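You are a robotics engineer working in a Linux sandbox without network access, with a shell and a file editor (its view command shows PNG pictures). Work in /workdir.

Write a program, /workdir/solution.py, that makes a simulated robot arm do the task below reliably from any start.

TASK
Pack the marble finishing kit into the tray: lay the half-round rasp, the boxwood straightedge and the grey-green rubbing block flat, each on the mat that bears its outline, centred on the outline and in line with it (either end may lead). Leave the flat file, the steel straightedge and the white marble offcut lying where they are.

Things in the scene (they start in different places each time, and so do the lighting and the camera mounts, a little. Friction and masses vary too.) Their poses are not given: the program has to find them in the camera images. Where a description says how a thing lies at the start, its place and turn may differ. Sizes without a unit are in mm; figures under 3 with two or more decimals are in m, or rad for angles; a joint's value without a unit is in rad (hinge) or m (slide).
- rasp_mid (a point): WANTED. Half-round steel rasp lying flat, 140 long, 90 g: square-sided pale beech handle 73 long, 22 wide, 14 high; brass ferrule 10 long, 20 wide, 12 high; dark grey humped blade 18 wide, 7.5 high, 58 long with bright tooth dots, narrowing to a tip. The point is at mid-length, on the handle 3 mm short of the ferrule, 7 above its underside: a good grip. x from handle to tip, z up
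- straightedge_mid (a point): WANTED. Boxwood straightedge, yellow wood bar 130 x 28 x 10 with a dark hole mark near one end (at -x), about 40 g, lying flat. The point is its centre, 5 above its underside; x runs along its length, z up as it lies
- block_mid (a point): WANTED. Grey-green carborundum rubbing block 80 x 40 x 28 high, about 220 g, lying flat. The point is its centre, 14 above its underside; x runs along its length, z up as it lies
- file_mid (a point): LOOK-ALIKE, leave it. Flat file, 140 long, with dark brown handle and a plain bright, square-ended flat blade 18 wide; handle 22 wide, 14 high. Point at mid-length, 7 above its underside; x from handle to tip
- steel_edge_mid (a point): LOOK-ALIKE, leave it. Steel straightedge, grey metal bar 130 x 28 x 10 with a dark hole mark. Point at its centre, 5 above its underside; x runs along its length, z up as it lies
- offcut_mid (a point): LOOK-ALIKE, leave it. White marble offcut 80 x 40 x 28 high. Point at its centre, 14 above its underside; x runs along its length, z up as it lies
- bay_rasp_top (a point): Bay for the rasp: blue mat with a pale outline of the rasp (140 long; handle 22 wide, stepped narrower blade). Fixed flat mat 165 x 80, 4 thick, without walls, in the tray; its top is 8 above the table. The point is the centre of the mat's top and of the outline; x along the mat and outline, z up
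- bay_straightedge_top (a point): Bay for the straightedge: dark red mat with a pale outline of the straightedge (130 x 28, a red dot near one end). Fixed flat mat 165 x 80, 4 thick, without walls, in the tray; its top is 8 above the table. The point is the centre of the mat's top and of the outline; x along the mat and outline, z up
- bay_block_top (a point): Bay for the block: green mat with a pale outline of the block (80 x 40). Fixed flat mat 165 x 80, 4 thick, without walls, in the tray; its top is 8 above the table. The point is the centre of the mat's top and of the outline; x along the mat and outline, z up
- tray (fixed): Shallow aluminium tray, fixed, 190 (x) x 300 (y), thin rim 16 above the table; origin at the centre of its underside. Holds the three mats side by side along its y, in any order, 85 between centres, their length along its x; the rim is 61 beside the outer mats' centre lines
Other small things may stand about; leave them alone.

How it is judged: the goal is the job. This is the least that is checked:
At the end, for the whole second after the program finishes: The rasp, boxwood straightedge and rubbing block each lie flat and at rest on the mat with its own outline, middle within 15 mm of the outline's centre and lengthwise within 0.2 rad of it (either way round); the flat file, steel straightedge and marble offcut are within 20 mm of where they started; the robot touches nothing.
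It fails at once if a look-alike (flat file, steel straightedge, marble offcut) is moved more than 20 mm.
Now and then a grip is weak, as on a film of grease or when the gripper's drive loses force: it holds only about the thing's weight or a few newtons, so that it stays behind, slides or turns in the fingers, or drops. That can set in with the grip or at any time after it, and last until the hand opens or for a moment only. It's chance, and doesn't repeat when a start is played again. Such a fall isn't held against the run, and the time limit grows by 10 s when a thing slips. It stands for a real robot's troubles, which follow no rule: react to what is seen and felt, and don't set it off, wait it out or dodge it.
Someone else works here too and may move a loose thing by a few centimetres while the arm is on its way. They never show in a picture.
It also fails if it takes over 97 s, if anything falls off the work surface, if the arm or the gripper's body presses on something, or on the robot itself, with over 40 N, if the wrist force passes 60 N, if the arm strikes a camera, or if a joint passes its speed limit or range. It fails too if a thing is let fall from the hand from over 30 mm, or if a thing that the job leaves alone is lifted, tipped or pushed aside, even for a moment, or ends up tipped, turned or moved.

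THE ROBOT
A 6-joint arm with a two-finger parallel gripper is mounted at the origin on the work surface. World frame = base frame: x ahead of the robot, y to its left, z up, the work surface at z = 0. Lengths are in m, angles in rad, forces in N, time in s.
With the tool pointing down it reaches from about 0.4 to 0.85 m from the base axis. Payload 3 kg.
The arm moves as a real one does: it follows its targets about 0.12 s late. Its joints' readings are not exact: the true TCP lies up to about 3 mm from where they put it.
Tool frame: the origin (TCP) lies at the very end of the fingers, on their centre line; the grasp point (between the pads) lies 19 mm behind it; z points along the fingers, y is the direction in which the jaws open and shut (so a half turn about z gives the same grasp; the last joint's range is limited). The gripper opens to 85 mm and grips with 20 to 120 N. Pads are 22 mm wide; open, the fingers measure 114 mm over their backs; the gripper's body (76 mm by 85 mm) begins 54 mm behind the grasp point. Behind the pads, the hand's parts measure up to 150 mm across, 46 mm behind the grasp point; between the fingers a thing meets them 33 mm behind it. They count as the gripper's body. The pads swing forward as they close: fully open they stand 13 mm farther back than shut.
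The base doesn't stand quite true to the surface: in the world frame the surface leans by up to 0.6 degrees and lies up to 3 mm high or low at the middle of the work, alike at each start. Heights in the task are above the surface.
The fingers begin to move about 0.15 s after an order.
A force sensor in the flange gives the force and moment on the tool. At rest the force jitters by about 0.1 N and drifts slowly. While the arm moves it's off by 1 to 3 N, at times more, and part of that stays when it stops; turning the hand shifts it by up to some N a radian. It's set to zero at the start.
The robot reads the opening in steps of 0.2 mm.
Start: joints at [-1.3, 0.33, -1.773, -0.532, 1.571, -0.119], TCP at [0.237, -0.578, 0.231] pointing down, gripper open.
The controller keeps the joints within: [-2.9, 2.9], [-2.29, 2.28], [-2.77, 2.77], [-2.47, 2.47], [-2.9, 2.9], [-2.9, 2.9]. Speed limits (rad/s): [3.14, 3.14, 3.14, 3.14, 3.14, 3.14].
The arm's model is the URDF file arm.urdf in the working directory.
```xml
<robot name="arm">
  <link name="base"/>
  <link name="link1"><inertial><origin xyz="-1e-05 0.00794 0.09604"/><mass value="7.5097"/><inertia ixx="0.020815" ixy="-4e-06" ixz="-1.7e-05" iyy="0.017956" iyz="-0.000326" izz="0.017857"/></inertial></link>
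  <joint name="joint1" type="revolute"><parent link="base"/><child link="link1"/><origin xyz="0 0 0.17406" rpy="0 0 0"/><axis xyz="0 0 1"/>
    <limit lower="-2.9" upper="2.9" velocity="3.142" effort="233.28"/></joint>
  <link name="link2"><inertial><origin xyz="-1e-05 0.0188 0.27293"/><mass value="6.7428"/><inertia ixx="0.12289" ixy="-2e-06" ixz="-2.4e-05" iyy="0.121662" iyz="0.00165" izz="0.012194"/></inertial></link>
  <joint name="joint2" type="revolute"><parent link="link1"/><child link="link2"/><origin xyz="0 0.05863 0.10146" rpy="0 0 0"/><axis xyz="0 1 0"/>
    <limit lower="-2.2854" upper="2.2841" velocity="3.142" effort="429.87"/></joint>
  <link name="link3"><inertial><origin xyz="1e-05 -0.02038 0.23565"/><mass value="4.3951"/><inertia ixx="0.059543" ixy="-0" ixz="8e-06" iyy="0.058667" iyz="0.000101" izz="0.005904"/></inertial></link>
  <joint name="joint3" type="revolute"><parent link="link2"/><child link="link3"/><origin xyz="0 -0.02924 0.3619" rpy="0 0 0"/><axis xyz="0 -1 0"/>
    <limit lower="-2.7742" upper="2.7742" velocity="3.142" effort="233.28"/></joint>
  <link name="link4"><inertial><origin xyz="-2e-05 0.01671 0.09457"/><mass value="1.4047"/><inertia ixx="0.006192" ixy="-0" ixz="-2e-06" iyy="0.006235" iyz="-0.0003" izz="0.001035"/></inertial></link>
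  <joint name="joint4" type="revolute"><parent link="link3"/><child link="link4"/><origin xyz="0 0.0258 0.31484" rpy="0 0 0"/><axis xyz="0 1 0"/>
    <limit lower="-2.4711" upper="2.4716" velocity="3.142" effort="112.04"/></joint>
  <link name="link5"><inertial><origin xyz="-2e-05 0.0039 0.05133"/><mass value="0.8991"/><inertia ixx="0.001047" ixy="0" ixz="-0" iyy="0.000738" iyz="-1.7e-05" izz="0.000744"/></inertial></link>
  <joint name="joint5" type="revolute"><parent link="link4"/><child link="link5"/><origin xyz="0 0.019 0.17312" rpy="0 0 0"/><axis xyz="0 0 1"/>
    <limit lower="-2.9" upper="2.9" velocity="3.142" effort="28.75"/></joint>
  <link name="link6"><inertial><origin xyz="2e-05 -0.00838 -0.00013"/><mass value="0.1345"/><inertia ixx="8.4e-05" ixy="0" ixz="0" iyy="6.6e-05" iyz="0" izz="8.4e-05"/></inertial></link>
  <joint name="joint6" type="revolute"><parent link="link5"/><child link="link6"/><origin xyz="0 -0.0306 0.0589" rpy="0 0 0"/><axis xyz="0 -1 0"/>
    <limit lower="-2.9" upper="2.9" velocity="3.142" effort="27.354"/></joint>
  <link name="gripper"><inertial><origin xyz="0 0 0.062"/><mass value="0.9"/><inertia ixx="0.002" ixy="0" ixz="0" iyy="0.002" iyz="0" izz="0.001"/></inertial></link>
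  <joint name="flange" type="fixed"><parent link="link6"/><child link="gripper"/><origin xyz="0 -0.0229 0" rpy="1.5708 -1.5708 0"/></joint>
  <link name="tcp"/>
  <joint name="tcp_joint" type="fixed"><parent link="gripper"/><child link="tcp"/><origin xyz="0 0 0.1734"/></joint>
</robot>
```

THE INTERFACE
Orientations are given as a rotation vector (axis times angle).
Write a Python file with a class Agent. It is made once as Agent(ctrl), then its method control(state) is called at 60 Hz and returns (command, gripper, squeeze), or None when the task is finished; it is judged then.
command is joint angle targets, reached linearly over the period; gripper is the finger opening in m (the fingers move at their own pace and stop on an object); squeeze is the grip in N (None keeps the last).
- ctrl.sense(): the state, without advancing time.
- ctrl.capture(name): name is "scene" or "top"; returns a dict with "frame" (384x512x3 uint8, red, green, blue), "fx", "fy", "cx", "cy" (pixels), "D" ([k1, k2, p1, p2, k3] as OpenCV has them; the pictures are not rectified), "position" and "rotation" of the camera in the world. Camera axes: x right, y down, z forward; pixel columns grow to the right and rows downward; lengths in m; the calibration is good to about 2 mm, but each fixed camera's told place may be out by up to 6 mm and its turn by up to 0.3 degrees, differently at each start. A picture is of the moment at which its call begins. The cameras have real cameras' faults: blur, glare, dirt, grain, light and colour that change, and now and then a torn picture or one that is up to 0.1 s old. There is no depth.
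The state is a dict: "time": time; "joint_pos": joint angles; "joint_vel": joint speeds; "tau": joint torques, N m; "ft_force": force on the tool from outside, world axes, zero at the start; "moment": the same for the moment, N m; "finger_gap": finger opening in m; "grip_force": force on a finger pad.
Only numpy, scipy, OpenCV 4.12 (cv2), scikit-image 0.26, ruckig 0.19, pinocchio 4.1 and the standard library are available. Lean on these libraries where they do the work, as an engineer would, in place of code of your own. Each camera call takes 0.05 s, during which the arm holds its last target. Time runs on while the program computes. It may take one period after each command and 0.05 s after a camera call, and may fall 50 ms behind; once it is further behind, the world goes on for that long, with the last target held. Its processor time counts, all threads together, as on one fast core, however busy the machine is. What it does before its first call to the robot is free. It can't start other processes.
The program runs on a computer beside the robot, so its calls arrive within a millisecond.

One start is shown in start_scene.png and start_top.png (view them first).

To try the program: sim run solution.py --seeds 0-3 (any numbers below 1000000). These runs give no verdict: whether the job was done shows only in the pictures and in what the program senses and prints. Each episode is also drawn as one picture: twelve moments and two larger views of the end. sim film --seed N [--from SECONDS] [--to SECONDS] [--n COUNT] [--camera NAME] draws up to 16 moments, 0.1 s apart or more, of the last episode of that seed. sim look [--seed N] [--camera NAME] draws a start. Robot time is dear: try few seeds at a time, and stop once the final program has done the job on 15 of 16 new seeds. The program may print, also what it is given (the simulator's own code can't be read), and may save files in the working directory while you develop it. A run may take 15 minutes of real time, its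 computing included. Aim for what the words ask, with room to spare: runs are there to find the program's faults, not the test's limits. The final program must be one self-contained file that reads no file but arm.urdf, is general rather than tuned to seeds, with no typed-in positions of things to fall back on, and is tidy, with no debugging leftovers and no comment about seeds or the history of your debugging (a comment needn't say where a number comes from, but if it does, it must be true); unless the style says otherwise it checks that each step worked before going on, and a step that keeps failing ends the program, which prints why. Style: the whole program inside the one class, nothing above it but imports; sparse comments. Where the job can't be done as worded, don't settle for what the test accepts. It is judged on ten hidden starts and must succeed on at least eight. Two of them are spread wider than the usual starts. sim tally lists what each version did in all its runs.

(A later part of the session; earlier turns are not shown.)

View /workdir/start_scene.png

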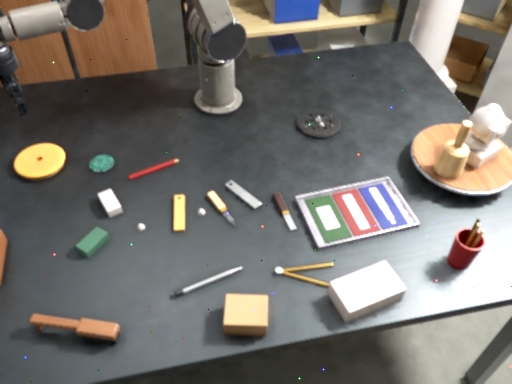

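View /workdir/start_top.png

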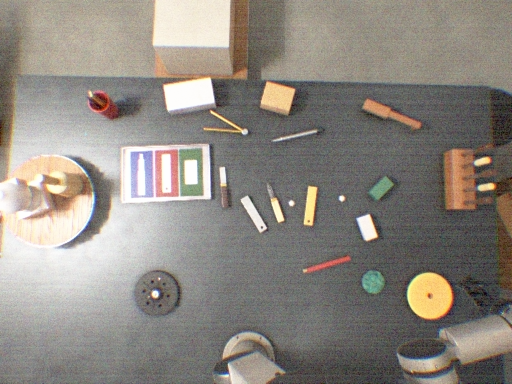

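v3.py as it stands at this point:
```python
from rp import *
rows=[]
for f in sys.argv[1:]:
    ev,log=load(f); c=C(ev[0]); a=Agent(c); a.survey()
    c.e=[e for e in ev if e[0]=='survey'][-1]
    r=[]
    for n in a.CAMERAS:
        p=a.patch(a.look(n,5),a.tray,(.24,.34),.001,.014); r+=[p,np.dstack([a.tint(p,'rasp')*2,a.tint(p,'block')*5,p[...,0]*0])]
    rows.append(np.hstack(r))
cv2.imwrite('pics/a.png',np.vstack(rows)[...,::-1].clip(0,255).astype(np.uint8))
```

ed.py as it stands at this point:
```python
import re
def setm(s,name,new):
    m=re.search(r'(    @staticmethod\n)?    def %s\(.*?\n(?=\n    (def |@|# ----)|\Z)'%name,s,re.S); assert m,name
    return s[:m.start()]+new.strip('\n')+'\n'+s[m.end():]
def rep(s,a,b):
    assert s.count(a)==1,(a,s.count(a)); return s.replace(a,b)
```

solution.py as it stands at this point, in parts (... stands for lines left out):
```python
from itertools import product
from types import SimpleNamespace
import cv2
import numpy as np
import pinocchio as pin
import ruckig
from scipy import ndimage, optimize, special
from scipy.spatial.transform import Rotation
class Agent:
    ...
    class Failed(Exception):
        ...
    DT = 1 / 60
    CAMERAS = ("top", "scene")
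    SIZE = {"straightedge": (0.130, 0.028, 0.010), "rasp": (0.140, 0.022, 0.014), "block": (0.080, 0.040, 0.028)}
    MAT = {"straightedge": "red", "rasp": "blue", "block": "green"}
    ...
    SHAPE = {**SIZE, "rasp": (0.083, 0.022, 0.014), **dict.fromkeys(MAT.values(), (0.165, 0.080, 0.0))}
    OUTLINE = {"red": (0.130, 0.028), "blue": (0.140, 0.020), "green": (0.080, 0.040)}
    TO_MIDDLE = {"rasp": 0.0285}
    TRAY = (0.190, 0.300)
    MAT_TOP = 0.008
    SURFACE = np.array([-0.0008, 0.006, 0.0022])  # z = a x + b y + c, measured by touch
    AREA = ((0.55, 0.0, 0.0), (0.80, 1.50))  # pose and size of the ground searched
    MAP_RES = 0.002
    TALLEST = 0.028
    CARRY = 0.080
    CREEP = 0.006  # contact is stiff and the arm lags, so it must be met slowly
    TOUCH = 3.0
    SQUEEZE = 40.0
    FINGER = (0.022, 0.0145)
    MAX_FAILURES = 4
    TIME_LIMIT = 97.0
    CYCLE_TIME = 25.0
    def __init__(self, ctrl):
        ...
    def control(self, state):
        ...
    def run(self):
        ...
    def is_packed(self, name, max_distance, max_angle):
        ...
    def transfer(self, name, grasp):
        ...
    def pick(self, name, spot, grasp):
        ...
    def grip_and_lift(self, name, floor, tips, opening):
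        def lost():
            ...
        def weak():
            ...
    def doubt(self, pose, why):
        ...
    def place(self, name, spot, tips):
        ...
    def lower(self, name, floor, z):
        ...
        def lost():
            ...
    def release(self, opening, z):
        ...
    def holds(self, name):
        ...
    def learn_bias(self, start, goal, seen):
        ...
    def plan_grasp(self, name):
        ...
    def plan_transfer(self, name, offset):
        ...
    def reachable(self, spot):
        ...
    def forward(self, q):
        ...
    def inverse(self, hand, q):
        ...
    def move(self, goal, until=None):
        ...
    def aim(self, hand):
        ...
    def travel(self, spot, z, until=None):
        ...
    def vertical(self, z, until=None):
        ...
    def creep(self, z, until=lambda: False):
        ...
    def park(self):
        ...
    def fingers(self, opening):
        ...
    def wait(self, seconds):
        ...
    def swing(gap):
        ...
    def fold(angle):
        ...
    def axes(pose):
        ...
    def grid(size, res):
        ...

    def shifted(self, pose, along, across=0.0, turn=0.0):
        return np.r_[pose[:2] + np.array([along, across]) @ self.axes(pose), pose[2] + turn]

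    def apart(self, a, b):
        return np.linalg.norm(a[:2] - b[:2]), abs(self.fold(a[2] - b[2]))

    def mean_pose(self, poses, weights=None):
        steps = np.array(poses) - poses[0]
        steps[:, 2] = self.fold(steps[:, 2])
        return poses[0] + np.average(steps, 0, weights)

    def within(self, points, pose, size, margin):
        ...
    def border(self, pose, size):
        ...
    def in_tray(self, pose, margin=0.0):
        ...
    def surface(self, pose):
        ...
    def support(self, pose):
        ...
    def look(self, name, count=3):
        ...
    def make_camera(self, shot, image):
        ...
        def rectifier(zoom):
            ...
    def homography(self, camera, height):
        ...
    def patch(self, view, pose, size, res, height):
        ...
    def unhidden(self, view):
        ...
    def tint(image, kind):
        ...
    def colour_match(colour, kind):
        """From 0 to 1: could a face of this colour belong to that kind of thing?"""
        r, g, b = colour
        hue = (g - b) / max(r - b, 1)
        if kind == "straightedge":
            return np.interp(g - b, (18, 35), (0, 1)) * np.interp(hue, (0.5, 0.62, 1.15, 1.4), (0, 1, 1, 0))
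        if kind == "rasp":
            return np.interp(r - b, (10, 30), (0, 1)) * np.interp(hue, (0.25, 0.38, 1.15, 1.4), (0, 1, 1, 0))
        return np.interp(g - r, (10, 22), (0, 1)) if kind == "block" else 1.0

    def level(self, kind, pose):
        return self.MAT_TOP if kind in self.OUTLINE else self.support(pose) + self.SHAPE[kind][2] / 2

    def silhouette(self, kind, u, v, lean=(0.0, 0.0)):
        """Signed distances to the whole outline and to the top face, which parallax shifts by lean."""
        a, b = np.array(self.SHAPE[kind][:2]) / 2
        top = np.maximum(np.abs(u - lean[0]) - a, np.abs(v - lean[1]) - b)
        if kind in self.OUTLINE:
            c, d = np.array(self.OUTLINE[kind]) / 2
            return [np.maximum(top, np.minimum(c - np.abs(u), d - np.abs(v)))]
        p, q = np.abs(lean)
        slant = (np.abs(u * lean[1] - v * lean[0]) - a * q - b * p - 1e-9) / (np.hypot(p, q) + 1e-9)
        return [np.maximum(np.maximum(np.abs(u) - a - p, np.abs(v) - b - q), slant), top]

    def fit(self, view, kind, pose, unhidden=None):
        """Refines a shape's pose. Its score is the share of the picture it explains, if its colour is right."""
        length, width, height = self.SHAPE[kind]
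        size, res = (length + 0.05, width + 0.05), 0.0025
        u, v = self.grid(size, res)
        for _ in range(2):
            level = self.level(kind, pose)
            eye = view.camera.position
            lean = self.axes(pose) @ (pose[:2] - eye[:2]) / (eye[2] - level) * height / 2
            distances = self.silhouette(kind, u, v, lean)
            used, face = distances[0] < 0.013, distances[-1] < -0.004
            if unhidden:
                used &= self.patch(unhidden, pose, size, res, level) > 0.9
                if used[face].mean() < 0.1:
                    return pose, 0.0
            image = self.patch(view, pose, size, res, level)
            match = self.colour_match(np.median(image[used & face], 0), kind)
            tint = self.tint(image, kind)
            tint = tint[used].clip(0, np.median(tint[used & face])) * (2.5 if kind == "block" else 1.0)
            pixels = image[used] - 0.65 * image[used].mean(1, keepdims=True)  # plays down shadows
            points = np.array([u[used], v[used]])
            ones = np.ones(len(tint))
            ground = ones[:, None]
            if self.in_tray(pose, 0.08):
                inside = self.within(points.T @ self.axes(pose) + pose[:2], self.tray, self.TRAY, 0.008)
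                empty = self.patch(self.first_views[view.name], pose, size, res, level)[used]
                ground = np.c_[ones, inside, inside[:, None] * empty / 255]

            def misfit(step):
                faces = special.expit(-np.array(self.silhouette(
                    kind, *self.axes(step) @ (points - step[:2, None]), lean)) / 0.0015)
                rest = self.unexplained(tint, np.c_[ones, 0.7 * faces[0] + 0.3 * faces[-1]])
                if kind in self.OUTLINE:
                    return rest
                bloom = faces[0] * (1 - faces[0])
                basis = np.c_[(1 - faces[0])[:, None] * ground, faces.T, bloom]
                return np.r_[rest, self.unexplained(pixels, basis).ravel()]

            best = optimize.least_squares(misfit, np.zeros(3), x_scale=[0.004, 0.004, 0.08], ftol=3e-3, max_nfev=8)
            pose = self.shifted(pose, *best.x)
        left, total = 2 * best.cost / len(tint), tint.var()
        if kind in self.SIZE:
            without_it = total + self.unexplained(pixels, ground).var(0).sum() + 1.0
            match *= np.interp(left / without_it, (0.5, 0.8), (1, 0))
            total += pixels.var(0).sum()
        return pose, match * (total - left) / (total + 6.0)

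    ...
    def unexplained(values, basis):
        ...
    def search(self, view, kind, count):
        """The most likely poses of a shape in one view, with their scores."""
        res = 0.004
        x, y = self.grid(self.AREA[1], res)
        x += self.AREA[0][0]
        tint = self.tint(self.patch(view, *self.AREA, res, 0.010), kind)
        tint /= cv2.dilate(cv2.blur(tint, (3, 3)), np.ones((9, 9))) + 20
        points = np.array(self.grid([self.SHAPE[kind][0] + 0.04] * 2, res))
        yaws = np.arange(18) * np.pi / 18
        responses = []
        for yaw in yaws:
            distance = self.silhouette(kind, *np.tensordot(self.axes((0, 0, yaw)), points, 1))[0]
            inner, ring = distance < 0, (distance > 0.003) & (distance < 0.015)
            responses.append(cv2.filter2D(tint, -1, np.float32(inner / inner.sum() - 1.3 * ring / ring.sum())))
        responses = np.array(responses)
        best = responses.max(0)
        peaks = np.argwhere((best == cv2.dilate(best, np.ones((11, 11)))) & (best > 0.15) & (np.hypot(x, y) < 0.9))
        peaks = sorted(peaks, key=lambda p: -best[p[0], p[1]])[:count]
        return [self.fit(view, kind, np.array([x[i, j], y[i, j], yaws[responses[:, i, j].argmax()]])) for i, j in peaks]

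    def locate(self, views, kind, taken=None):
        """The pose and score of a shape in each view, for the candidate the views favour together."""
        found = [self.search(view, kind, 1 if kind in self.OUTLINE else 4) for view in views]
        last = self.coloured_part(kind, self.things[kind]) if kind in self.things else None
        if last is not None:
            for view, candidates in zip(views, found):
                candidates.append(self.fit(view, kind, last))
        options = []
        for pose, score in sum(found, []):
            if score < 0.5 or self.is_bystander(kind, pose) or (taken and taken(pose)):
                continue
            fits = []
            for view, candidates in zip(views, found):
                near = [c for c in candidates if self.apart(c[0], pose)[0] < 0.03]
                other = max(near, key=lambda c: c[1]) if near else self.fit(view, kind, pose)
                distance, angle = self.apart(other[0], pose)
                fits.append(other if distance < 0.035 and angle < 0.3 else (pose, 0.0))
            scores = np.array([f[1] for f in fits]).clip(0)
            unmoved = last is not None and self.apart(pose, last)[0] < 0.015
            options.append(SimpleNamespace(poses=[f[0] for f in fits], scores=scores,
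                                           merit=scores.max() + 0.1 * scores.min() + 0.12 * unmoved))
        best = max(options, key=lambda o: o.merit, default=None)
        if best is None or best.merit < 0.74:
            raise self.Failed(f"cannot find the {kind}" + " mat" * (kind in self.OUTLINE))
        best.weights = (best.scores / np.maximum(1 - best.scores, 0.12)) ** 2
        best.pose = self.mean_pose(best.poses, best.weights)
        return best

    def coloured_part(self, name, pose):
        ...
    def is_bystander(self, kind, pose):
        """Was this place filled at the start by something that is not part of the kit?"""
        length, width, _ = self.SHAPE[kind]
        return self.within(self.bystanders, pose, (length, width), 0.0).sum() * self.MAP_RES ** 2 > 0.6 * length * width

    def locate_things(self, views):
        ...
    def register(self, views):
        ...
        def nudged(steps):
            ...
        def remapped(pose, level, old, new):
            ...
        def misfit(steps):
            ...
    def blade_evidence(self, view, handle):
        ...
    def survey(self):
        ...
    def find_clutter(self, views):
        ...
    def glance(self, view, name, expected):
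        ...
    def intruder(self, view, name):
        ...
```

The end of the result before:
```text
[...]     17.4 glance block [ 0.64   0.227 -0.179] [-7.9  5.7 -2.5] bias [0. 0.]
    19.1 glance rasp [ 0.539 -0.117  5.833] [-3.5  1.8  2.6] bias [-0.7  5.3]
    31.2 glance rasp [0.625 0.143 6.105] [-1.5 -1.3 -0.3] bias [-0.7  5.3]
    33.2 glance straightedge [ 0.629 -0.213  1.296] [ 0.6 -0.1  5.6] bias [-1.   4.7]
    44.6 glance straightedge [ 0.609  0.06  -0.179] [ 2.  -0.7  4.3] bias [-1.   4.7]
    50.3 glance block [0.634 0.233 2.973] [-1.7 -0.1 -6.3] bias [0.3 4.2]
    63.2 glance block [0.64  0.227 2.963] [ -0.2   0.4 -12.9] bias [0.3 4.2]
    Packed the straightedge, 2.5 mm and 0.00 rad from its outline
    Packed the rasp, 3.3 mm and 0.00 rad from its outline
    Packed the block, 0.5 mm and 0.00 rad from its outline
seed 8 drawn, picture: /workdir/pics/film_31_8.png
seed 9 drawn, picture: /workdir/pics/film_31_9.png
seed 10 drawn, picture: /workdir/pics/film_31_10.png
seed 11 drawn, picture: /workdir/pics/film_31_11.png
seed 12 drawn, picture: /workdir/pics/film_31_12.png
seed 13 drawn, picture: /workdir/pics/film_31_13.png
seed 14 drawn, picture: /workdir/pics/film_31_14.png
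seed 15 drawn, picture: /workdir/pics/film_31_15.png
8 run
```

```bash
cd /workdir; python3 v3.py data/r_7684995801.pkl data/r_7611818790.pkl data/r_7612177769.pkl data/r_7611813042.pkl;  OMP_NUM_THREADS=1 python3 off.py data/r_* | grep -v "G \(strai\|block\) False" | cut -c1-230
```

View /workdir/pics/a.png

```text
data/r_7611813042.pkl
  S 1.3 str[0.9  0.89]/0.60[0.2 0.1]-0.01 blo[0.94 0.93]/0.66[-0.7 -0.2]-0.02 ras[0.91 0.91]/0.22[ 0.2 -0.3]-0.01 mats [0.8  0.86] blade [245.   3.] []
    G block tray 0.75 [  9.5   5.  -10.4]
    G strai tray 0.89 [ 0.2  2.  -2. ]
    G rasp False 0.82 [-16.9  -9.7  71.3]
FAILED straightedge (array([ 0.622, -0.206,  0.672]), np.float64(0.6549174784320724))
cannot find the straightedge
    G rasp True 0.88 [1.6 1.3 8. ]
    G rasp tray 0.89 [-2.5 -0.6 -3.6]
FAILED straightedge (array([0.486, 0.196, 0.084]), np.float64(0.6042958741552374))
cannot find the straightedge
    G block tray 0.71 [ 0.9 -0.3 -1.7]
    G block tray 0.66 [ -3.8  -2.2 -58.1]
FAILED straightedge (array([0.485, 0.196, 0.085]), np.float64(0.5849459767754223))
cannot find the straightedge
data/r_7611818790.pkl
  S 1.3 str[0.96 0.89]/0.61[ 0.1 -1. ]-0.00 blo[0.91 0.87]/0.34[ 0.1 -0.9]-0.01 ras[0.97 0.89]/0.63[0.7 1.6]0.02 mats [0.75 0.83] blade [241.   2.] []
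    G strai tray 0.84 [-3.2  2.9  5.2]
    G block tray 0.83 [  2.8  -0.5 -51.2]
    G rasp True 0.9 [ 8.1 11.5  4.7]
  S 0.7 str[0.89 0.84]/0.58[ 3.4 -2.8]-0.01 blo[0.87 0.83]/0.44[1.9 0.2]0.07 ras[0.96 0.89]/0.64[1.1 1.7]-0.00 mats 0 blade [254.   4.] [[-2.0, 1.0], [4.0, 0.0]]
    G rasp False 0.89 [-0.1 -1.  -4. ]
    G rasp tray 0.42 [ 0.1  1.1 -3.6]
  S 0.7 str[0.89 0.84]/0.14[ 3.6 -2.8]-0.01 blo[0.87 0.84]/0.34[1.9 0.3]0.07 ras[0.9  0.21]/0.64[ 1. -3.]0.01 mats 0 blade [135.  14.] [[-2.0, 1.0], [-0.0, -2.0], [4.0, 0.0]]
data/r_7612116527.pkl
  S 1.3 str[0.95 0.95]/0.55[0.2 0.4]-0.00 blo[0.95 0.92]/0.58[-1.1 -0.6]-0.00 ras[0.91 0.92]/0.24[ 1. -0.]0.01 mats [0.73 0.89] blade [206.   4.] []
    G strai tray 0.91 [-0.8  5.4  1.5]
    G rasp False 0.93 [-0.6 -0.  -4.9]
    G rasp tray 0.93 [-5.8  2.8 -4.1]
    G block tray 0.87 [-0.1  0.8 14.3]
  S 0.7 str[0.89 0.88]/0.20[ 2.4 -1.1]-0.00 blo[0.89 0.87]/0.65[0.9 1.2]-0.01 ras[0.76 0.92]/0.36[ 5.7 -1.8]-0.00 mats 0 blade [134.   5.] [[-1.0, 5.0], [-5.0, 3.0], [0.0, 1.0]]
data/r_7612177769.pkl
  S 1.5 str[0.15 0.89]/0.61[ 2.  -0.5]-0.01 blo[0.95 0.91]/0.60[ 0.3 -1. ]-0.03 ras[0.83 0.89]/0.60[0.1 0.7]-0.01 mats [0.7  0.88] blade [207.   2.] []
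    G rasp False 0.9 [-0.1 -0.2  4.5]
    G rasp tray 0.84 [ -2.   -2.  -18.2]
    G block tray 0.83 [ -3.7   1.8 -48.6]
    G strai tray 0.85 [-2.4  0.8 15.9]
FAILED rasp (array([0.534, 0.211, 2.93 ]), np.float64(0.726438423815984))
cannot find the rasp
data/r_7672730524.pkl
  S 1.4 str[0.95 0.95]/0.57[0.4 0. ]-0.00 blo[0.96 0.85]/0.34[-0.8 -0.3]0.03 ras[0.89 0.93]/0.57[ 0.  -0.1]-0.01 mats [0.8  0.81] blade [241.   4.] []
    G strai tray 0.89 [-0.3  4.5  4. ]
    G block tray 0.86 [ 3.   1.  12.9]
    G rasp False 0.94 [-0.3  0.2  9.9]
    G rasp tray 0.89 [ 4.8 -0.1 15. ]
  S 0.7 str[0.88 0.86]/0.28[ 0.4 -1.1]-0.00 blo[0.89 0.88]/0.35[-0.3  1.9]0.02 ras[0.9 0.9]/0.58[-3.5 -0.8]0.00 mats 0 blade [126.   6.] [[-3.0, 4.0], [3.0, -1.0], [2.0, 3.0]]
data/r_7676023735.pkl
  S 1.4 str[0.97 0.91]/0.56[0.2 0.2]0.00 blo[0.95 0.92]/0.60[ 1.4 -1.4]-0.02 ras[0.95 0.92]/0.66[-0.7  0.4]-0.01 mats [0.59 0.88] blade [170.   6.] []
    G block tray 0.8 [-0.5  9.  -8.6]
    G strai tray 0.88 [0.9 0.3 8.9]
    G rasp True 0.0 [  1.    4.8 -24.3]
  S 0.7 str[0.9  0.88]/0.56[ 2.1 -1.8]-0.00 blo[0.65 0.81]/0.58[ 1.6 -4.8]-0.02 ras[0.88 0.85]/0.63[-0.3  0.6]-0.01 mats 0 blade [178.   4.] [[-4.0, 1.0], [-1.0, 7.0]]
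    G rasp False 0.86 [-0.  -0.5 10.6]
    G rasp tray 0.9 [-2.4 -0.5  0.5]
  S 0.7 str[0.9  0.88]/0.25[ 2.5 -2. ]-0.01 blo[0.65 0.82]/0.50[ 1.3 -4.7]-0.01 ras[0.92 0.9 ]/0.64[-0.3 -1.2]0.00 mats 0 blade [104.   0.] [[-4.0, 1.0], [-4.0, -1.0], [-1.0, 7.0]]
    G block tray 0.79 [  0.3   1.1 -11.8]
    G block tray 0.77 [1.8 1.4 1.7]
  S 0.8 str[0.9  0.88]/0.25[ 2.2 -2. ]-0.01 blo[0.71 0.79]/0.57[ 1.  -1.1]-0.05 ras[0.92 0.9 ]/0.64[-0.2 -1.1]-0.00 mats 0 blade [107.   0.] [[-4.0, 1.0], [-4.0, -1.0], [1.0, 1.0]]
data/r_7684995801.pkl
  S 1.3 str[0.95 0.91]/0.34[-0.4  0. ]-0.00 blo[0.95 0.87]/0.54[-0.1  0.3]-0.02 ras[0.92 0.79]/0.57[ 1.2 -1.2]0.03 mats [0.66 0.87] blade [202.   3.] []
    G strai tray 0.83 [-9.2  8.5  6.1]
    G rasp False 0.81 [ -1.2   1.2 -13.1]
    G rasp tray 0.88 [-4.9  2.   4.4]
    G block tray 0.83 [-1.8  2.2  4.8]
FAILED straightedge (array([0.761, 0.11 , 1.609]), np.float64(0.26369539311118395))
cannot find the straightedge
FAILED rasp (array([ 0.537, -0.664,  0.094]), np.float64(0.5755214555821286))
cannot find the rasp
FAILED straightedge (array([0.762, 0.109, 1.604]), np.float64(0.2742184885660832))
cannot find the straightedge
FAILED rasp (array([ 0.526, -0.666,  0.107]), np.float64(0.6244311107674514))
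cannot find the rasp
data/r_7703694473.pkl
  S 1.3 str[0.97 0.93]/0.52[0.3 0.1]0.01 blo[0.96 0.88]/0.41[-0.  -0.9]-0.02 ras[0.94 0.9 ]/0.25[ 0.6 -0.5]-0.01 mats [0.61 0.87] blade [258.   4.] []
    G block tray 0.76 [-7.9  5.7 -2.5]
    G rasp False 0.93 [-3.5  1.8  2.6]
    G rasp tray 0.91 [-1.5 -1.3 -0.3]
    G strai tray 0.87 [ 2.  -0.7  4.3]
  S 0.7 str[0.92 0.86]/0.24[ 1.7 -0.5]-0.00 blo[0.77 0.8 ]/0.41[ 2.3 -0. ]-0.02 ras[0.92 0.91]/0.25[ 4.  -0.8]0.01 mats 0 blade [112.   0.] [[2.0, -1.0], [-3.0, -1.0], [-6.0, 6.0]]
    G block tray 0.74 [-1.7 -0.1 -6.3]
    G block tray 0.8 [ -0.2   0.4 -12.9]
  S 0.7 str[0.92 0.86]/0.24[ 1.2 -0.2]-0.00 blo[0.77 0.82]/0.41[1.7 0.4]0.00 ras[0.92 0.91]/0.26[ 3.9 -0.8]0.01 mats 0 blade [111.   0.] [[2.0, -1.0], [-3.0, -1.0], [0.0, 1.0]]
```

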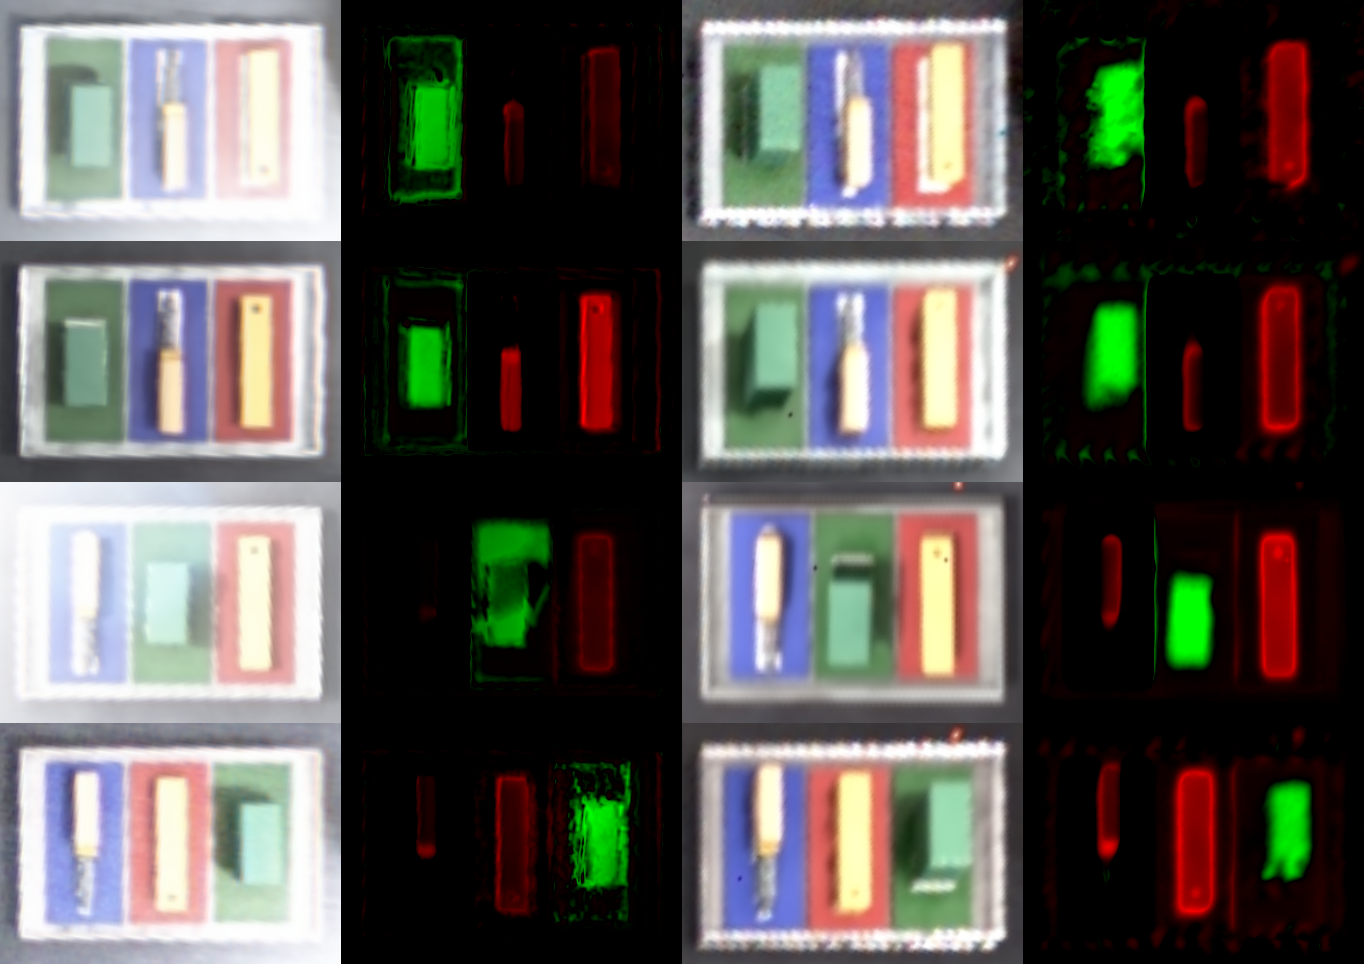

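```bash
cd /workdir; cat > e5.py <<'E'
from ed import *
s=open('solution.py').read()
s=rep(s,'''            match = self.colour_match(np.median(image[used & face], 0), kind)
            tint = self.tint(image, kind)
            tint = tint[used].clip(0, np.median(tint[used & face])) * (2.5 if kind == "block" else 1.0)
''','''            face &= used
            colour = np.median(image[face], 0)
            match = self.colour_match(colour, kind)
            tint = self.tint(image, kind)
            tint = tint[used].clip(0, np.median(tint[face])) * (2.5 if kind == "block" else 1.0)
''')
s=rep(s,'''res, level)[used]
                ground = np.c_[ones, inside, inside[:, None] * empty / 255]
''','''res, level)
                ground = np.c_[ones, inside, inside[:, None] * empty[used] / 255]
                if self.in_tray(pose):
                    # The tray holds no look-alikes, so a faint tint will do if the empty tray lacked it.
                    gained = (self.tint(image, kind) - self.tint(empty, kind))[face].mean()
                    match = self.colour_match(3 * colour, kind) * np.interp(gained, (5, 12), (0, 1))
''')
s=rep(s,'''        left, total = 2 * best.cost / len(tint), tint.var()
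        if kind in self.SIZE:
            without_it = total + self.unexplained(pixels, ground).var(0).sum() + 1.0
            match *= np.interp(left / without_it, (0.5, 0.8), (1, 0))
            total += pixels.var(0).sum()
        return pose, match * (total - left) / (total + 6.0)
''','''        total = tint.var() + (pixels.var(0).sum() if kind in self.SIZE else 0.0)
        return pose, match * (total - 2 * best.cost / len(tint)) / (total + 6.0)
''')
s=rep(s,"tint /= cv2.dilate(cv2.blur(tint, (3, 3)), np.ones((9, 9))) + 20","tint /= tint + 0.2 * cv2.dilate(tint, np.ones((9, 9))) + 15")
s=rep(s,"1 if kind in self.OUTLINE else 4)","1 if kind in self.OUTLINE else 6)")
s=rep(s,"(0.25, 0.38, 1.15, 1.4)","(0.25, 0.38, 1.3, 1.6)")
open('solution.py','w').write(s)
E
python3 e5.py; ls data/r_* data/old/r_69* data/old/r_68* data/old/r_6064{62,46}* | OMP_NUM_THREADS=1 xargs -P4 -n1 python3 off.py > out.txt;  grep -v " G " out.txt | sed 's/\[[ 0-9.-]*\]-\?0\.[0-9]* / /g' | cut -c1-150; grep " G " out.txt | awk '$4<0.78'
```

```text
data/old/r_6064464599.pkl
  S 1.8 str[0.94 0.94]/0.40 blo[0.97 0.85]/0.00 ras[0.93 0.91]/0.65 mats [0.61 0.82] blade [167.   4.] []
  S 1.2 str[0.93 0.89]/0.40 blo[0.76 0.83]/0.00 ras[0.88 0.87]/0.70 mats 0 blade [79.  2.] [[-1.0, 4.0], [-1.0, 0.0], [-1.0, 0.0]]
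data/old/r_6867761731.pkl
  S 1.7 str[0.96 0.92]/0.45 blo[0.94 0.  ]/0.00 ras[0.94 0.92]/0.47 mats [0.82 0.87] blade [187.   3.] []
  S 1.0 str[0.84 0.85]/0.47 blo[0.94 0.92]/0.00 ras[0.94 0.93]/0.50 mats 0 blade [190.   2.] [[-8.0, 7.0]]
  S 0.9 str[0.86 0.87]/0.75 blo[0.85 0.85]/0.00 ras[0.92 0.88]/0.50 mats 0 blade [132.   2.] [[-1.0, 1.0], [-3.0, -0.0], [1.0, 1.0]]
data/old/r_6867784134.pkl
  S 2.1 str[0.96 0.95]/0.61 blo[0.95 0.95]/0.41 ras[0.94 0.86]/0.64 mats [0.78 0.83] blade [256.  22.] []
  S 0.9 str[0.97 0.95]/0.69 blo[0.94 0.95]/0.41 ras[0.95 0.87]/0.63 mats 0 blade [276.  16.] []
  S 1.3 str[0.91 0.87]/0.26 blo[0.87 0.77]/0.41 ras[0.87 0.85]/0.63 mats 0 blade [153.   9.] [[-2.0, 1.0], [-3.0, -0.0], [-3.0, -0.0]]
data/old/r_6869633333.pkl
  S 1.4 str[0.96 0.87]/0.63 blo[0.95 0.8 ]/0.50 ras[0.94 0.82]/0.49 mats [0.73 0.84] blade [234.  20.] []
  S 0.9 str[0.88 0.81]/0.30 blo[0.72 0.8 ]/0.57 ras[0.89 0.83]/0.49 mats 0 blade [135.   0.] [[-0.0, -1.0], [-1.0, -0.0], [-5.0, 1.0]]
data/old/r_6064620928.pkl
  S 1.7 str[0.75 0.92]/0.56 blo[0.9 0. ]/0.56 ras[0.05 0.88]/0.42 mats [0.87 0.81] blade [149.   0.] []
  S 1.2 str[0.92 0.89]/0.75 blo[0.63 0.76]/0.57 ras[0.93 0.9 ]/0.42 mats 0 blade [106.   6.] [[0.0, 8.0], [3.0, 1.0], [-2.0, -0.0]]
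  S 1.3 str[0.92 0.89]/0.75 blo[0.63 0.77]/0.57 ras[0.93 0.9 ]/0.41 mats 0 blade [105.   6.] [[0.0, 8.0], [3.0, 1.0], [-3.0, -0.0]]
  S 1.4 str[0.92 0.9 ]/0.74 blo[0.63 0.76]/0.58 ras[0.93 0.9 ]/0.40 mats 0 blade [109.   5.] [[0.0, 8.0], [3.0, 1.0], [-3.0, -0.0]]
  S 1.4 str[0.92 0.9 ]/0.74 blo[0.62 0.76]/0.58 ras[0.93 0.9 ]/0.41 mats 0 blade [108.   5.] [[0.0, 8.0], [3.0, 1.0], [-3.0, -0.0]]
data/old/r_6870275719.pkl
  S 2.1 str[0.96 0.89]/0.59 blo[0.88 0.92]/0.53 ras[0.92 0.93]/0.60 mats [0.57 0.88] blade [184.  29.] []
  S 0.9 str[0.93 0.86]/0.81 blo[0.62 0.8 ]/0.36 ras[0.92 0.89]/0.64 mats 0 blade [156.  21.] [[-2.0, 1.0], [-1.0, -1.0], [3.0, 1.0]]
data/old/r_6921847065.pkl
  S 1.6 str[0.96 0.96]/0.26 blo[0.96 0.9 ]/0.64 ras[0.93 0.93]/0.44 mats [0.8  0.77] blade [169.   4.] []
  S 0.8 str[0.95 0.88]/0.23 blo[0.91 0.81]/0.51 ras[0.93 0.94]/0.43 mats 0 blade [168.   1.] [[-3.0, 1.0], [-2.0, 0.0]]
  S 0.9 str[0.95 0.88]/0.19 blo[0.92 0.82]/0.48 ras[0.9  0.87]/0.45 mats 0 blade [67.  5.] [[-3.0, 1.0], [-1.0, 1.0], [-2.0, 1.0]]
data/old/r_6927157314.pkl
  S 1.7 str[0.97 0.96]/0.48 blo[0.95 0.87]/0.40 ras[0.96 0.94]/0.65 mats [0.79 0.87] blade [181.   1.] []
  S 0.9 str[0.92 0.87]/0.72 blo[0.95 0.9 ]/0.57 ras[0.89 0.88]/0.63 mats 0 blade [85.  9.] [[-5.0, 3.0], [-2.0, -0.0]]
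  S 0.8 str[0.92 0.87]/0.72 blo[0.96 0.89]/0.46 ras[0.89 0.88]/0.63 mats 0 blade [85.  9.] [[-5.0, 3.0], [-2.0, -0.0]]
  S 0.9 str[0.92 0.87]/0.72 blo[0.89 0.83]/0.56 ras[0.89 0.87]/0.63 mats 0 blade [86.  8.] [[-5.0, 3.0], [-2.0, -0.0], [-2.0, 2.0]]
data/r_7612116527.pkl
  S 1.5 str[0.95 0.95]/0.55 blo[0.95 0.93]/0.58 ras[0.91 0.92]/0.45 mats [0.73 0.89] blade [205.   4.] []
  S 1.1 str[0.89 0.88]/0.77 blo[0.   0.87]/0.51 ras[0.89 0.93]/0.45 mats 0 blade [129.   8.] [[-1.0, 5.0], [-3.0, 2.0], [-0.0, 1.0]]
data/r_7611813042.pkl
  S 1.5 str[0.9  0.89]/0.65 blo[0.94 0.92]/0.52 ras[0.91 0.91]/0.43 mats [0.8  0.86] blade [245.   3.] []
  S 0.9 str[0.89 0.89]/0.65 blo[0.78 0.67]/0.51 ras[0.9  0.91]/0.37 mats 0 blade [261.   5.] [[-0.0, 1.0], [8.0, 8.0]]
  S 0.9 str[0.89 0.89]/0.80 blo[0.8  0.75]/0.48 ras[0.9  0.87]/0.37 mats 0 blade [137.   1.] [[-0.0, 1.0], [-3.0, -1.0], [9.0, 6.0]]
  S 1.0 str[0.9  0.89]/0.80 blo[0.74 0.71]/0.43 ras[0.9  0.87]/0.37 mats 0 blade [142.   1.] [[-1.0, 1.0], [-3.0, -1.0], [-3.0, -1.0]]
data/r_7611818790.pkl
  S 1.8 str[0.96 0.89]/0.63 blo[0.91 0.86]/0.50 ras[0.97 0.89]/0.66 mats [0.75 0.83] blade [243.   2.] []
  S 1.3 str[0.89 0.84]/0.59 blo[0.87 0.83]/0.51 ras[0.96 0.89]/0.65 mats 0 blade [255.   4.] [[-2.0, 1.0], [4.0, 0.0]]
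  S 1.0 str[0.89 0.84]/0.29 blo[0.87 0.84]/0.51 ras[0.9  0.84]/0.65 mats 0 blade [171.  13.] [[-2.0, 1.0], [-1.0, -0.0], [4.0, 0.0]]
data/r_7612177769.pkl
FAILED straightedge (array([ 0.592, -0.307,  2.737]), np.float64(0.6053708418530817))
cannot find the straightedge
data/r_7672730524.pkl
  S 1.9 str[0.95 0.95]/0.57 blo[0.96 0.  ]/0.44 ras[0.89 0.93]/0.62 mats [0.8  0.81] blade [241.   4.] []
  S 1.0 str[0.88 0.86]/0.42 blo[0.89 0.88]/0.44 ras[0.9 0.9]/0.62 mats 0 blade [127.   7.] [[-3.0, 4.0], [3.0, -1.0], [2.0, 3.0]]
data/r_7703694473.pkl
  S 1.5 str[0.97 0.93]/0.50 blo[0.96 0.88]/0.42 ras[0.94 0.9 ]/0.40 mats [0.61 0.87] blade [259.   4.] []
  S 1.0 str[0.92 0.86]/0.84 blo[0.77 0.8 ]/0.50 ras[0.92 0.91]/0.39 mats 0 blade [111.   0.] [[2.0, -1.0], [-3.0, -1.0], [-6.0, 6.0]]
  S 0.9 str[0.92 0.86]/0.84 blo[0.77 0.82]/0.50 ras[0.92 0.91]/0.39 mats 0 blade [112.   0.] [[2.0, -1.0], [-3.0, -1.0], [0.0, 1.0]]
data/r_7676023735.pkl
  S 1.5 str[0.97 0.91]/0.59 blo[0.95 0.92]/0.60 ras[0.95 0.92]/0.68 mats [0.59 0.88] blade [170.   6.] []
  S 1.0 str[0.9  0.88]/0.56 blo[0.65 0.82]/0.58 ras[0.88 0.85]/0.70 mats 0 blade [177.   4.] [[-4.0, 1.0], [-1.0, 8.0]]
  S 1.0 str[0.9  0.88]/0.81 blo[0.66 0.82]/0.50 ras[0.92 0.9 ]/0.70 mats 0 blade [104.   0.] [[-4.0, 1.0], [-4.0, -1.0], [-1.0, 8.0]]
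  S 1.0 str[0.9  0.88]/0.80 blo[0.74 0.79]/0.56 ras[0.92 0.9 ]/0.70 mats 0 blade [107.   0.] [[-4.0, 1.0], [-3.0, -1.0], [1.0, 1.0]]
data/r_7684995801.pkl
  S 1.8 str[0.95 0.91]/0.60 blo[0.95 0.87]/0.59 ras[0.92 0.71]/0.57 mats [0.66 0.87] blade [198.   3.] []
FAILED rasp (array([ 0.531, -0.665,  0.109]), np.float64(0.5932035950914276))
cannot find the rasp
  S 1.3 str[0.83 0.86]/0.77 blo[0.78 0.87]/0.42 ras[0.85 0.88]/0.57 mats 0 blade [40.  0.] [[-8.0, 8.0], [-6.0, 2.0], [1.0, 2.0]]
FAILED rasp (array([ 0.536, -0.664,  0.094]), np.float64(0.5833151692207875))
cannot find the rasp
  S 0.9 str[0.84 0.86]/0.70 blo[0.78 0.88]/0.48 ras[0.85 0.88]/0.56 mats 0 blade [44.  0.] [[-8.0, 8.0], [-6.0, 2.0], [1.0, 3.0]]
    G block tray 0.75 [ -1.    0.4 -29.8]
    G block False 0.76 [ 1.7  0.6 21. ]
    G block tray 0.73 [ -2.3  -0.5 -25.5]
    G block tray 0.76 [  6.8  -1.5 -22.3]
    G rasp False 0.0 [0. 0. 0.]
    G rasp False 0.0 [0. 0. 0.]
    G block tray 0.75 [  9.9   5.  -10. ]
    G block tray 0.71 [ 1.2 -0.3 -2. ]
    G block tray 0.65 [ -3.5  -2.3 -61.1]
    G block tray 0.76 [-7.9  5.7 -2.7]
    G block tray 0.74 [-1.8 -0.1 -6.3]
    G rasp True 0.0 [  1.    4.8 -24.3]
    G block tray 0.77 [1.7 1.4 3.5]
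    G block False 0.74 [ 0.3  1.4 21.3]
Traceback (most recent call last):
  File "/workdir/off.py", line 28, in <module>
    print('    G',e[3][:5],'tray' if a.in_tray(e[4]) else a.intruder(v,e[3]),round(sc,2),((p-e[4])*1000).round(1))
                                                          ~~~~~~~~~~^^^^^^^^
  File "/workdir/solution.py", line 700, in intruder
    now, before, clear = (cv2.blur(self.patch(v, pose, size, res, 0.010), (3, 3))
    ^^^^^^^^^^^^^^^^^^
  File "/workdir/solution.py", line 700, in <genexpr>
    now, before, clear = (cv2.blur(self.patch(v, pose, size, res, 0.010), (3, 3))
                                   ~~~~~~~~~~^^^^^^^^^^^^^^^^^^^^^^^^^^^
  File "/workdir/solution.py", line 439, in patch
    return cv2.warpPerspective(view.image, self.homography(view.camera, height) @ place,
                               ^^^^^^^^^^
AttributeError: 'NoneType' object has no attribute 'image'
```

```bash
cd /workdir; cat > e6.py <<'E'
from ed import *
s=open('solution.py').read()
s=rep(s,"tint /= tint + 0.2 * cv2.dilate(tint, np.ones((9, 9))) + 15","tint = np.minimum(tint / (0.7 * cv2.dilate(cv2.blur(tint, (3, 3)), np.ones((7, 7))) + 12), 1)")
s=rep(s,'''            distance = self.silhouette(kind, *np.tensordot(self.axes((0, 0, yaw)), points, 1))[0]
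            inner, ring = distance < 0, (distance > 0.003) & (distance < 0.015)
''','''            pose = np.r_[self.AREA[0][:2], yaw]
            distance = self.silhouette(kind, *np.tensordot(self.axes(pose), points, 1), self.lean(view, kind, pose))[0]
            inner, ring = distance < 0, (distance > 0.005) & (distance < 0.016)
''')
s=rep(s,"[self.SHAPE[kind][0] + 0.04] * 2","[self.SHAPE[kind][0] + 0.06] * 2")
s=rep(s,'''            level = self.level(kind, pose)
            eye = view.camera.position
            lean = self.axes(pose) @ (pose[:2] - eye[:2]) / (eye[2] - level) * height / 2
''','''            level, lean = self.level(kind, pose), self.lean(view, kind, pose)
''')
s=rep(s,'''        length, width, height = self.SHAPE[kind]
        size''','''        length, width, _ = self.SHAPE[kind]
        size''')
s=rep(s,'''    def silhouette(self, kind, u, v, lean=(0.0, 0.0)):
        """Signed distances to the whole outline and to the top face, which parallax shifts by lean."""
''','''    def lean(self, view, kind, pose):
        """How far parallax shifts the top face from mid-height, along and across the shape."""
        eye = view.camera.position
        return self.axes(pose) @ (pose[:2] - eye[:2]) / (eye[2] - self.level(kind, pose)) * self.SHAPE[kind][2] / 2

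    def silhouette(self, kind, u, v, lean):
        """Signed distances to the whole outline and to the top face."""
''')
s=rep(s,'''            tint = tint[used].clip(0, np.median(tint[face])) * (2.5''','''            faintest, typical = np.percentile(tint[face], (15, 50))
            tint = tint[used].clip(0, typical) * (2.5''')
s=rep(s,'''        total = tint.var() + (pix''','''        if kind == "straightedge":  # unlike the rasp, it is yellow from end to end
            match *= np.interp(faintest / (typical + 5), (0.1, 0.3), (0, 1))
        total = tint.var() + (pix''')
s=rep(s,'''            fits = []
            for view, candidates in zip(views, found):
                near = [c for c in candidates if self.apart(c[0], pose)[0] < 0.03]
                other = max(near, key=lambda c: c[1]) if near else self.fit(view, kind, pose)
                distance, angle = self.apart(other[0], pose)
                fits.append(other if distance < 0.035 and angle < 0.3 else (pose, 0.0))
''','''            fits = []
            for view, candidates in zip(views, found):
                near = [c for c in candidates if self.agree(c[0], pose, 0.035, 0.3)]
                other = max(near, key=lambda c: c[1]) if near else self.fit(view, kind, pose)
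                fits.append(other if self.agree(other[0], pose, 0.035, 0.3) else (pose, 0.0))
''')
s=setm(s,'is_packed','''
    def is_packed(self, name, distance, angle):
        return self.agree(self.things[name], self.bays[name], distance, angle)
''')
s=rep(s,'''    def mean_pose(''','''    def agree(self, a, b, distance, angle):
        return bool(np.less(self.apart(a, b), (distance, angle)).all())

    def mean_pose(''')
open('solution.py','w').write(s)
E
python3 e6.py; wc -l solution.py; grep -o "    def [a-z_]*" solution.py | sort | uniq -d
cat > rep.sh <<'E'
ls "$@" | OMP_NUM_THREADS=1 xargs -P4 -n1 python3 off.py > out.txt;  grep -v " G " out.txt | sed 's/\[[ 0-9.-]*\]-\?0\.[0-9]* / /g' | cut -c1-112; grep " G " out.txt | awk '$4<0.7'
E
sh rep.sh data/r_* data/old/r_69* data/old/r_68* data/old/r_6064{62,46}*
```

```text
712 solution.py
    def lost
    def misfit
data/old/r_6064464599.pkl
  S 2.3 str[0.94 0.94]/0.40 blo[0.97 0.85]/0.47 ras[0.93 0.91]/0.67 mats [0.61 0.82] blade [167.   4.] []
  S 1.3 str[0.93 0.89]/0.24 blo[0.76 0.79]/0.00 ras[0.88 0.87]/0.65 mats 0 blade [79.  3.] [[-1.0, 4.0], [-1.0, 
data/old/r_6867784134.pkl
  S 2.1 str[0.96 0.95]/0.25 blo[0.95 0.95]/0.61 ras[0.94 0.86]/0.56 mats [0.78 0.83] blade [256.  22.] []
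  S 1.0 str[0.97 0.95]/0.23 blo[0.94 0.95]/0.61 ras[0.95 0.87]/0.54 mats 0 blade [275.  16.] []
  S 1.0 str[0.91 0.87]/0.25 blo[0.87 0.76]/0.61 ras[0.87 0.86]/0.54 mats 0 blade [158.   9.] [[-2.0, 1.0], [-3.0
data/old/r_6867761731.pkl
  S 2.1 str[0.96 0.92]/0.30 blo[0.94 0.92]/0.37 ras[0.94 0.92]/0.47 mats [0.82 0.87] blade [186.   3.] []
  S 1.1 str[0.84 0.85]/0.30 blo[0.94 0.92]/0.00 ras[0.94 0.93]/0.47 mats 0 blade [189.   2.] [[-8.0, 7.0]]
  S 1.1 str[0.86 0.87]/0.35 blo[0.85 0.85]/0.00 ras[0.92 0.88]/0.46 mats 0 blade [132.   2.] [[-1.0, 1.0], [-3.0
data/old/r_6064620928.pkl
  S 2.0 str[0.75 0.92]/0.39 blo[0.9  0.93]/0.61 ras[0.05 0.88]/0.42 mats [0.87 0.81] blade [149.   0.] []
  S 1.2 str[0.92 0.9 ]/0.39 blo[0.62 0.77]/0.62 ras[0.93 0.9 ]/0.41 mats 0 blade [105.   6.] [[0.0, 8.0], [3.0, 
  S 1.2 str[0.92 0.89]/0.39 blo[0.63 0.78]/0.62 ras[0.93 0.9 ]/0.42 mats 0 blade [106.   6.] [[0.0, 8.0], [3.0, 
  S 1.1 str[0.92 0.9 ]/0.39 blo[0.63 0.77]/0.62 ras[0.93 0.9 ]/0.42 mats 0 blade [108.   7.] [[0.0, 8.0], [3.0, 
  S 1.1 str[0.92 0.9 ]/0.39 blo[0.62 0.77]/0.62 ras[0.93 0.9 ]/0.42 mats 0 blade [108.   6.] [[0.0, 8.0], [3.0, 
data/old/r_6870275719.pkl
  S 1.8 str[0.96 0.89]/0.43 blo[0.88 0.92]/0.65 ras[0.92 0.93]/0.63 mats [0.57 0.88] blade [184.  29.] []
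  S 1.1 str[0.93 0.86]/0.40 blo[0.62 0.8 ]/0.61 ras[0.92 0.89]/0.64 mats 0 blade [152.  20.] [[-2.0, 1.0], [-1.0
data/old/r_6869633333.pkl
  S 2.0 str[0.96 0.87]/0.24 blo[0.95 0.8 ]/0.65 ras[0.94 0.82]/0.49 mats [0.73 0.84] blade [234.  20.] []
  S 1.6 str[0.88 0.79]/0.26 blo[0.72 0.8 ]/0.65 ras[0.89 0.83]/0.49 mats 0 blade [135.   0.] [[-1.0, -0.0], [-1.
data/old/r_6921847065.pkl
  S 2.3 str[0.96 0.96]/0.28 blo[0.96 0.9 ]/0.63 ras[0.93 0.93]/0.45 mats [0.8  0.77] blade [169.   4.] []
  S 1.3 str[0.95 0.88]/0.17 blo[0.92 0.81]/0.64 ras[0.93 0.94]/0.40 mats 0 blade [168.   1.] [[-3.0, 1.0], [-2.0
  S 1.3 str[0.95 0.88]/0.25 blo[0.92 0.82]/0.63 ras[0.9  0.87]/0.45 mats 0 blade [67.  5.] [[-3.0, 1.0], [-1.0, 
data/old/r_6927157314.pkl
  S 1.7 str[0.97 0.96]/0.38 blo[0.95 0.87]/0.62 ras[0.96 0.94]/0.61 mats [0.79 0.87] blade [180.   1.] []
  S 1.2 str[0.92 0.87]/0.38 blo[0.95 0.9 ]/0.62 ras[0.89 0.87]/0.63 mats 0 blade [86. 10.] [[-5.0, 3.0], [-2.0, 
  S 1.0 str[0.92 0.87]/0.38 blo[0.96 0.89]/0.62 ras[0.89 0.88]/0.63 mats 0 blade [85.  9.] [[-5.0, 3.0], [-2.0, 
  S 1.1 str[0.92 0.87]/0.30 blo[0.89 0.83]/0.62 ras[0.89 0.87]/0.63 mats 0 blade [86.  8.] [[-5.0, 3.0], [-2.0, 
data/r_7611818790.pkl
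  S 1.8 str[0.96 0.89]/0.01 blo[0.91 0.88]/0.63 ras[0.97 0.89]/0.61 mats [0.75 0.83] blade [241.   2.] []
  S 1.1 str[0.89 0.84]/0.30 blo[0.87 0.83]/0.62 ras[0.96 0.89]/0.60 mats 0 blade [254.   4.] [[-2.0, 1.0], [4.0,
  S 1.3 str[0.89 0.84]/0.27 blo[0.87 0.84]/0.62 ras[0.9  0.84]/0.60 mats 0 blade [167.  14.] [[-2.0, 1.0], [-0.0
data/r_7612116527.pkl
  S 1.7 str[0.95 0.95]/0.35 blo[0.95 0.92]/0.64 ras[0.91 0.92]/0.41 mats [0.73 0.89] blade [206.   3.] []
  S 1.0 str[0.89 0.88]/0.36 blo[0.89 0.87]/0.65 ras[0.89 0.92]/0.42 mats 0 blade [129.   8.] [[-1.0, 5.0], [-3.0
data/r_7611813042.pkl
  S 2.1 str[0.9  0.89]/0.24 blo[0.94 0.93]/0.66 ras[0.91 0.91]/0.57 mats [0.8  0.86] blade [245.   4.] []
  S 1.2 str[0.89 0.89]/0.22 blo[0.78 0.75]/0.66 ras[0.89 0.91]/0.43 mats 0 blade [262.   6.] [[-1.0, 1.0], [10.0
  S 1.3 str[0.89 0.89]/0.63 blo[0.8  0.76]/0.67 ras[0.89 0.87]/0.43 mats 0 blade [138.   0.] [[-0.0, 1.0], [-3.0
  S 1.1 str[0.9  0.89]/0.54 blo[0.74 0.71]/0.67 ras[0.9  0.87]/0.43 mats 0 blade [142.   1.] [[-1.0, 1.0], [-2.0
data/r_7612177769.pkl
  S 1.7 str[0.15 0.89]/0.27 blo[0.95 0.91]/0.66 ras[0.83 0.89]/0.60 mats [0.7  0.88] blade [207.   2.] []
  S 1.0 str[0.87 0.85]/0.40 blo[0.54 0.82]/0.66 ras[0.   0.83]/0.59 mats 0 blade [88.  0.] [[-1.0, 1.0], [-4.0, 
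data/r_7672730524.pkl
  S 2.0 str[0.95 0.95]/0.42 blo[0.96 0.85]/0.65 ras[0.89 0.93]/0.56 mats [0.8  0.81] blade [241.   4.] []
  S 0.9 str[0.88 0.86]/0.43 blo[0.89 0.88]/0.65 ras[0.9 0.9]/0.54 mats 0 blade [124.   9.] [[-3.0, 4.0], [3.0, -
data/r_7676023735.pkl
  S 1.9 str[0.97 0.91]/0.40 blo[0.95 0.92]/0.62 ras[0.95 0.92]/0.64 mats [0.59 0.88] blade [170.   6.] []
  S 1.1 str[0.9  0.88]/0.40 blo[0.65 0.81]/0.63 ras[0.88 0.85]/0.64 mats 0 blade [178.   4.] [[-4.0, 1.0], [-1.0
  S 1.1 str[0.9  0.88]/0.40 blo[0.65 0.82]/0.62 ras[0.92 0.9 ]/0.64 mats 0 blade [105.   0.] [[-4.0, 1.0], [-4.0
  S 1.0 str[0.9  0.88]/0.40 blo[0.74 0.79]/0.64 ras[0.92 0.9 ]/0.65 mats 0 blade [108.   0.] [[-4.0, 1.0], [-4.0
data/r_7703694473.pkl
  S 1.5 str[0.97 0.93]/0.39 blo[0.96 0.89]/0.62 ras[0.94 0.9 ]/0.43 mats [0.61 0.87] blade [258.   4.] []
  S 1.0 str[0.92 0.86]/0.39 blo[0.77 0.8 ]/0.61 ras[0.92 0.91]/0.43 mats 0 blade [110.   0.] [[2.0, -1.0], [-3.0
  S 1.0 str[0.92 0.86]/0.39 blo[0.77 0.83]/0.61 ras[0.92 0.91]/0.43 mats 0 blade [111.   1.] [[2.0, -1.0], [-3.0
data/r_7684995801.pkl
  S 1.9 str[0.95 0.91]/0.40 blo[0.95 0.87]/0.59 ras[0.92 0.78]/0.59 mats [0.66 0.87] blade [201.   3.] []
FAILED rasp (array([0.549, 0.433, 0.148]), np.float64(0.790175502578923))
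cannot find the rasp
  S 1.1 str[0.83 0.86]/0.39 blo[0.78 0.87]/0.66 ras[0.85 0.88]/0.59 mats 0 blade [41.  0.] [[-8.0, 8.0], [-6.0, 
FAILED rasp (array([ 0.528, -0.666,  0.103]), np.float64(0.5974378466662582))
cannot find the rasp
  S 0.9 str[0.84 0.86]/0.39 blo[0.78 0.88]/0.61 ras[0.85 0.88]/0.60 mats 0 blade [46.  0.] [[-8.0, 8.0], [-6.0, 
    G rasp False 0.0 [0. 0. 0.]
    G rasp False 0.0 [0. 0. 0.]
    G block tray 0.66 [ -3.8  -2.3 -57.8]
    G rasp True 0.0 [  1.    4.8 -24.3]
```

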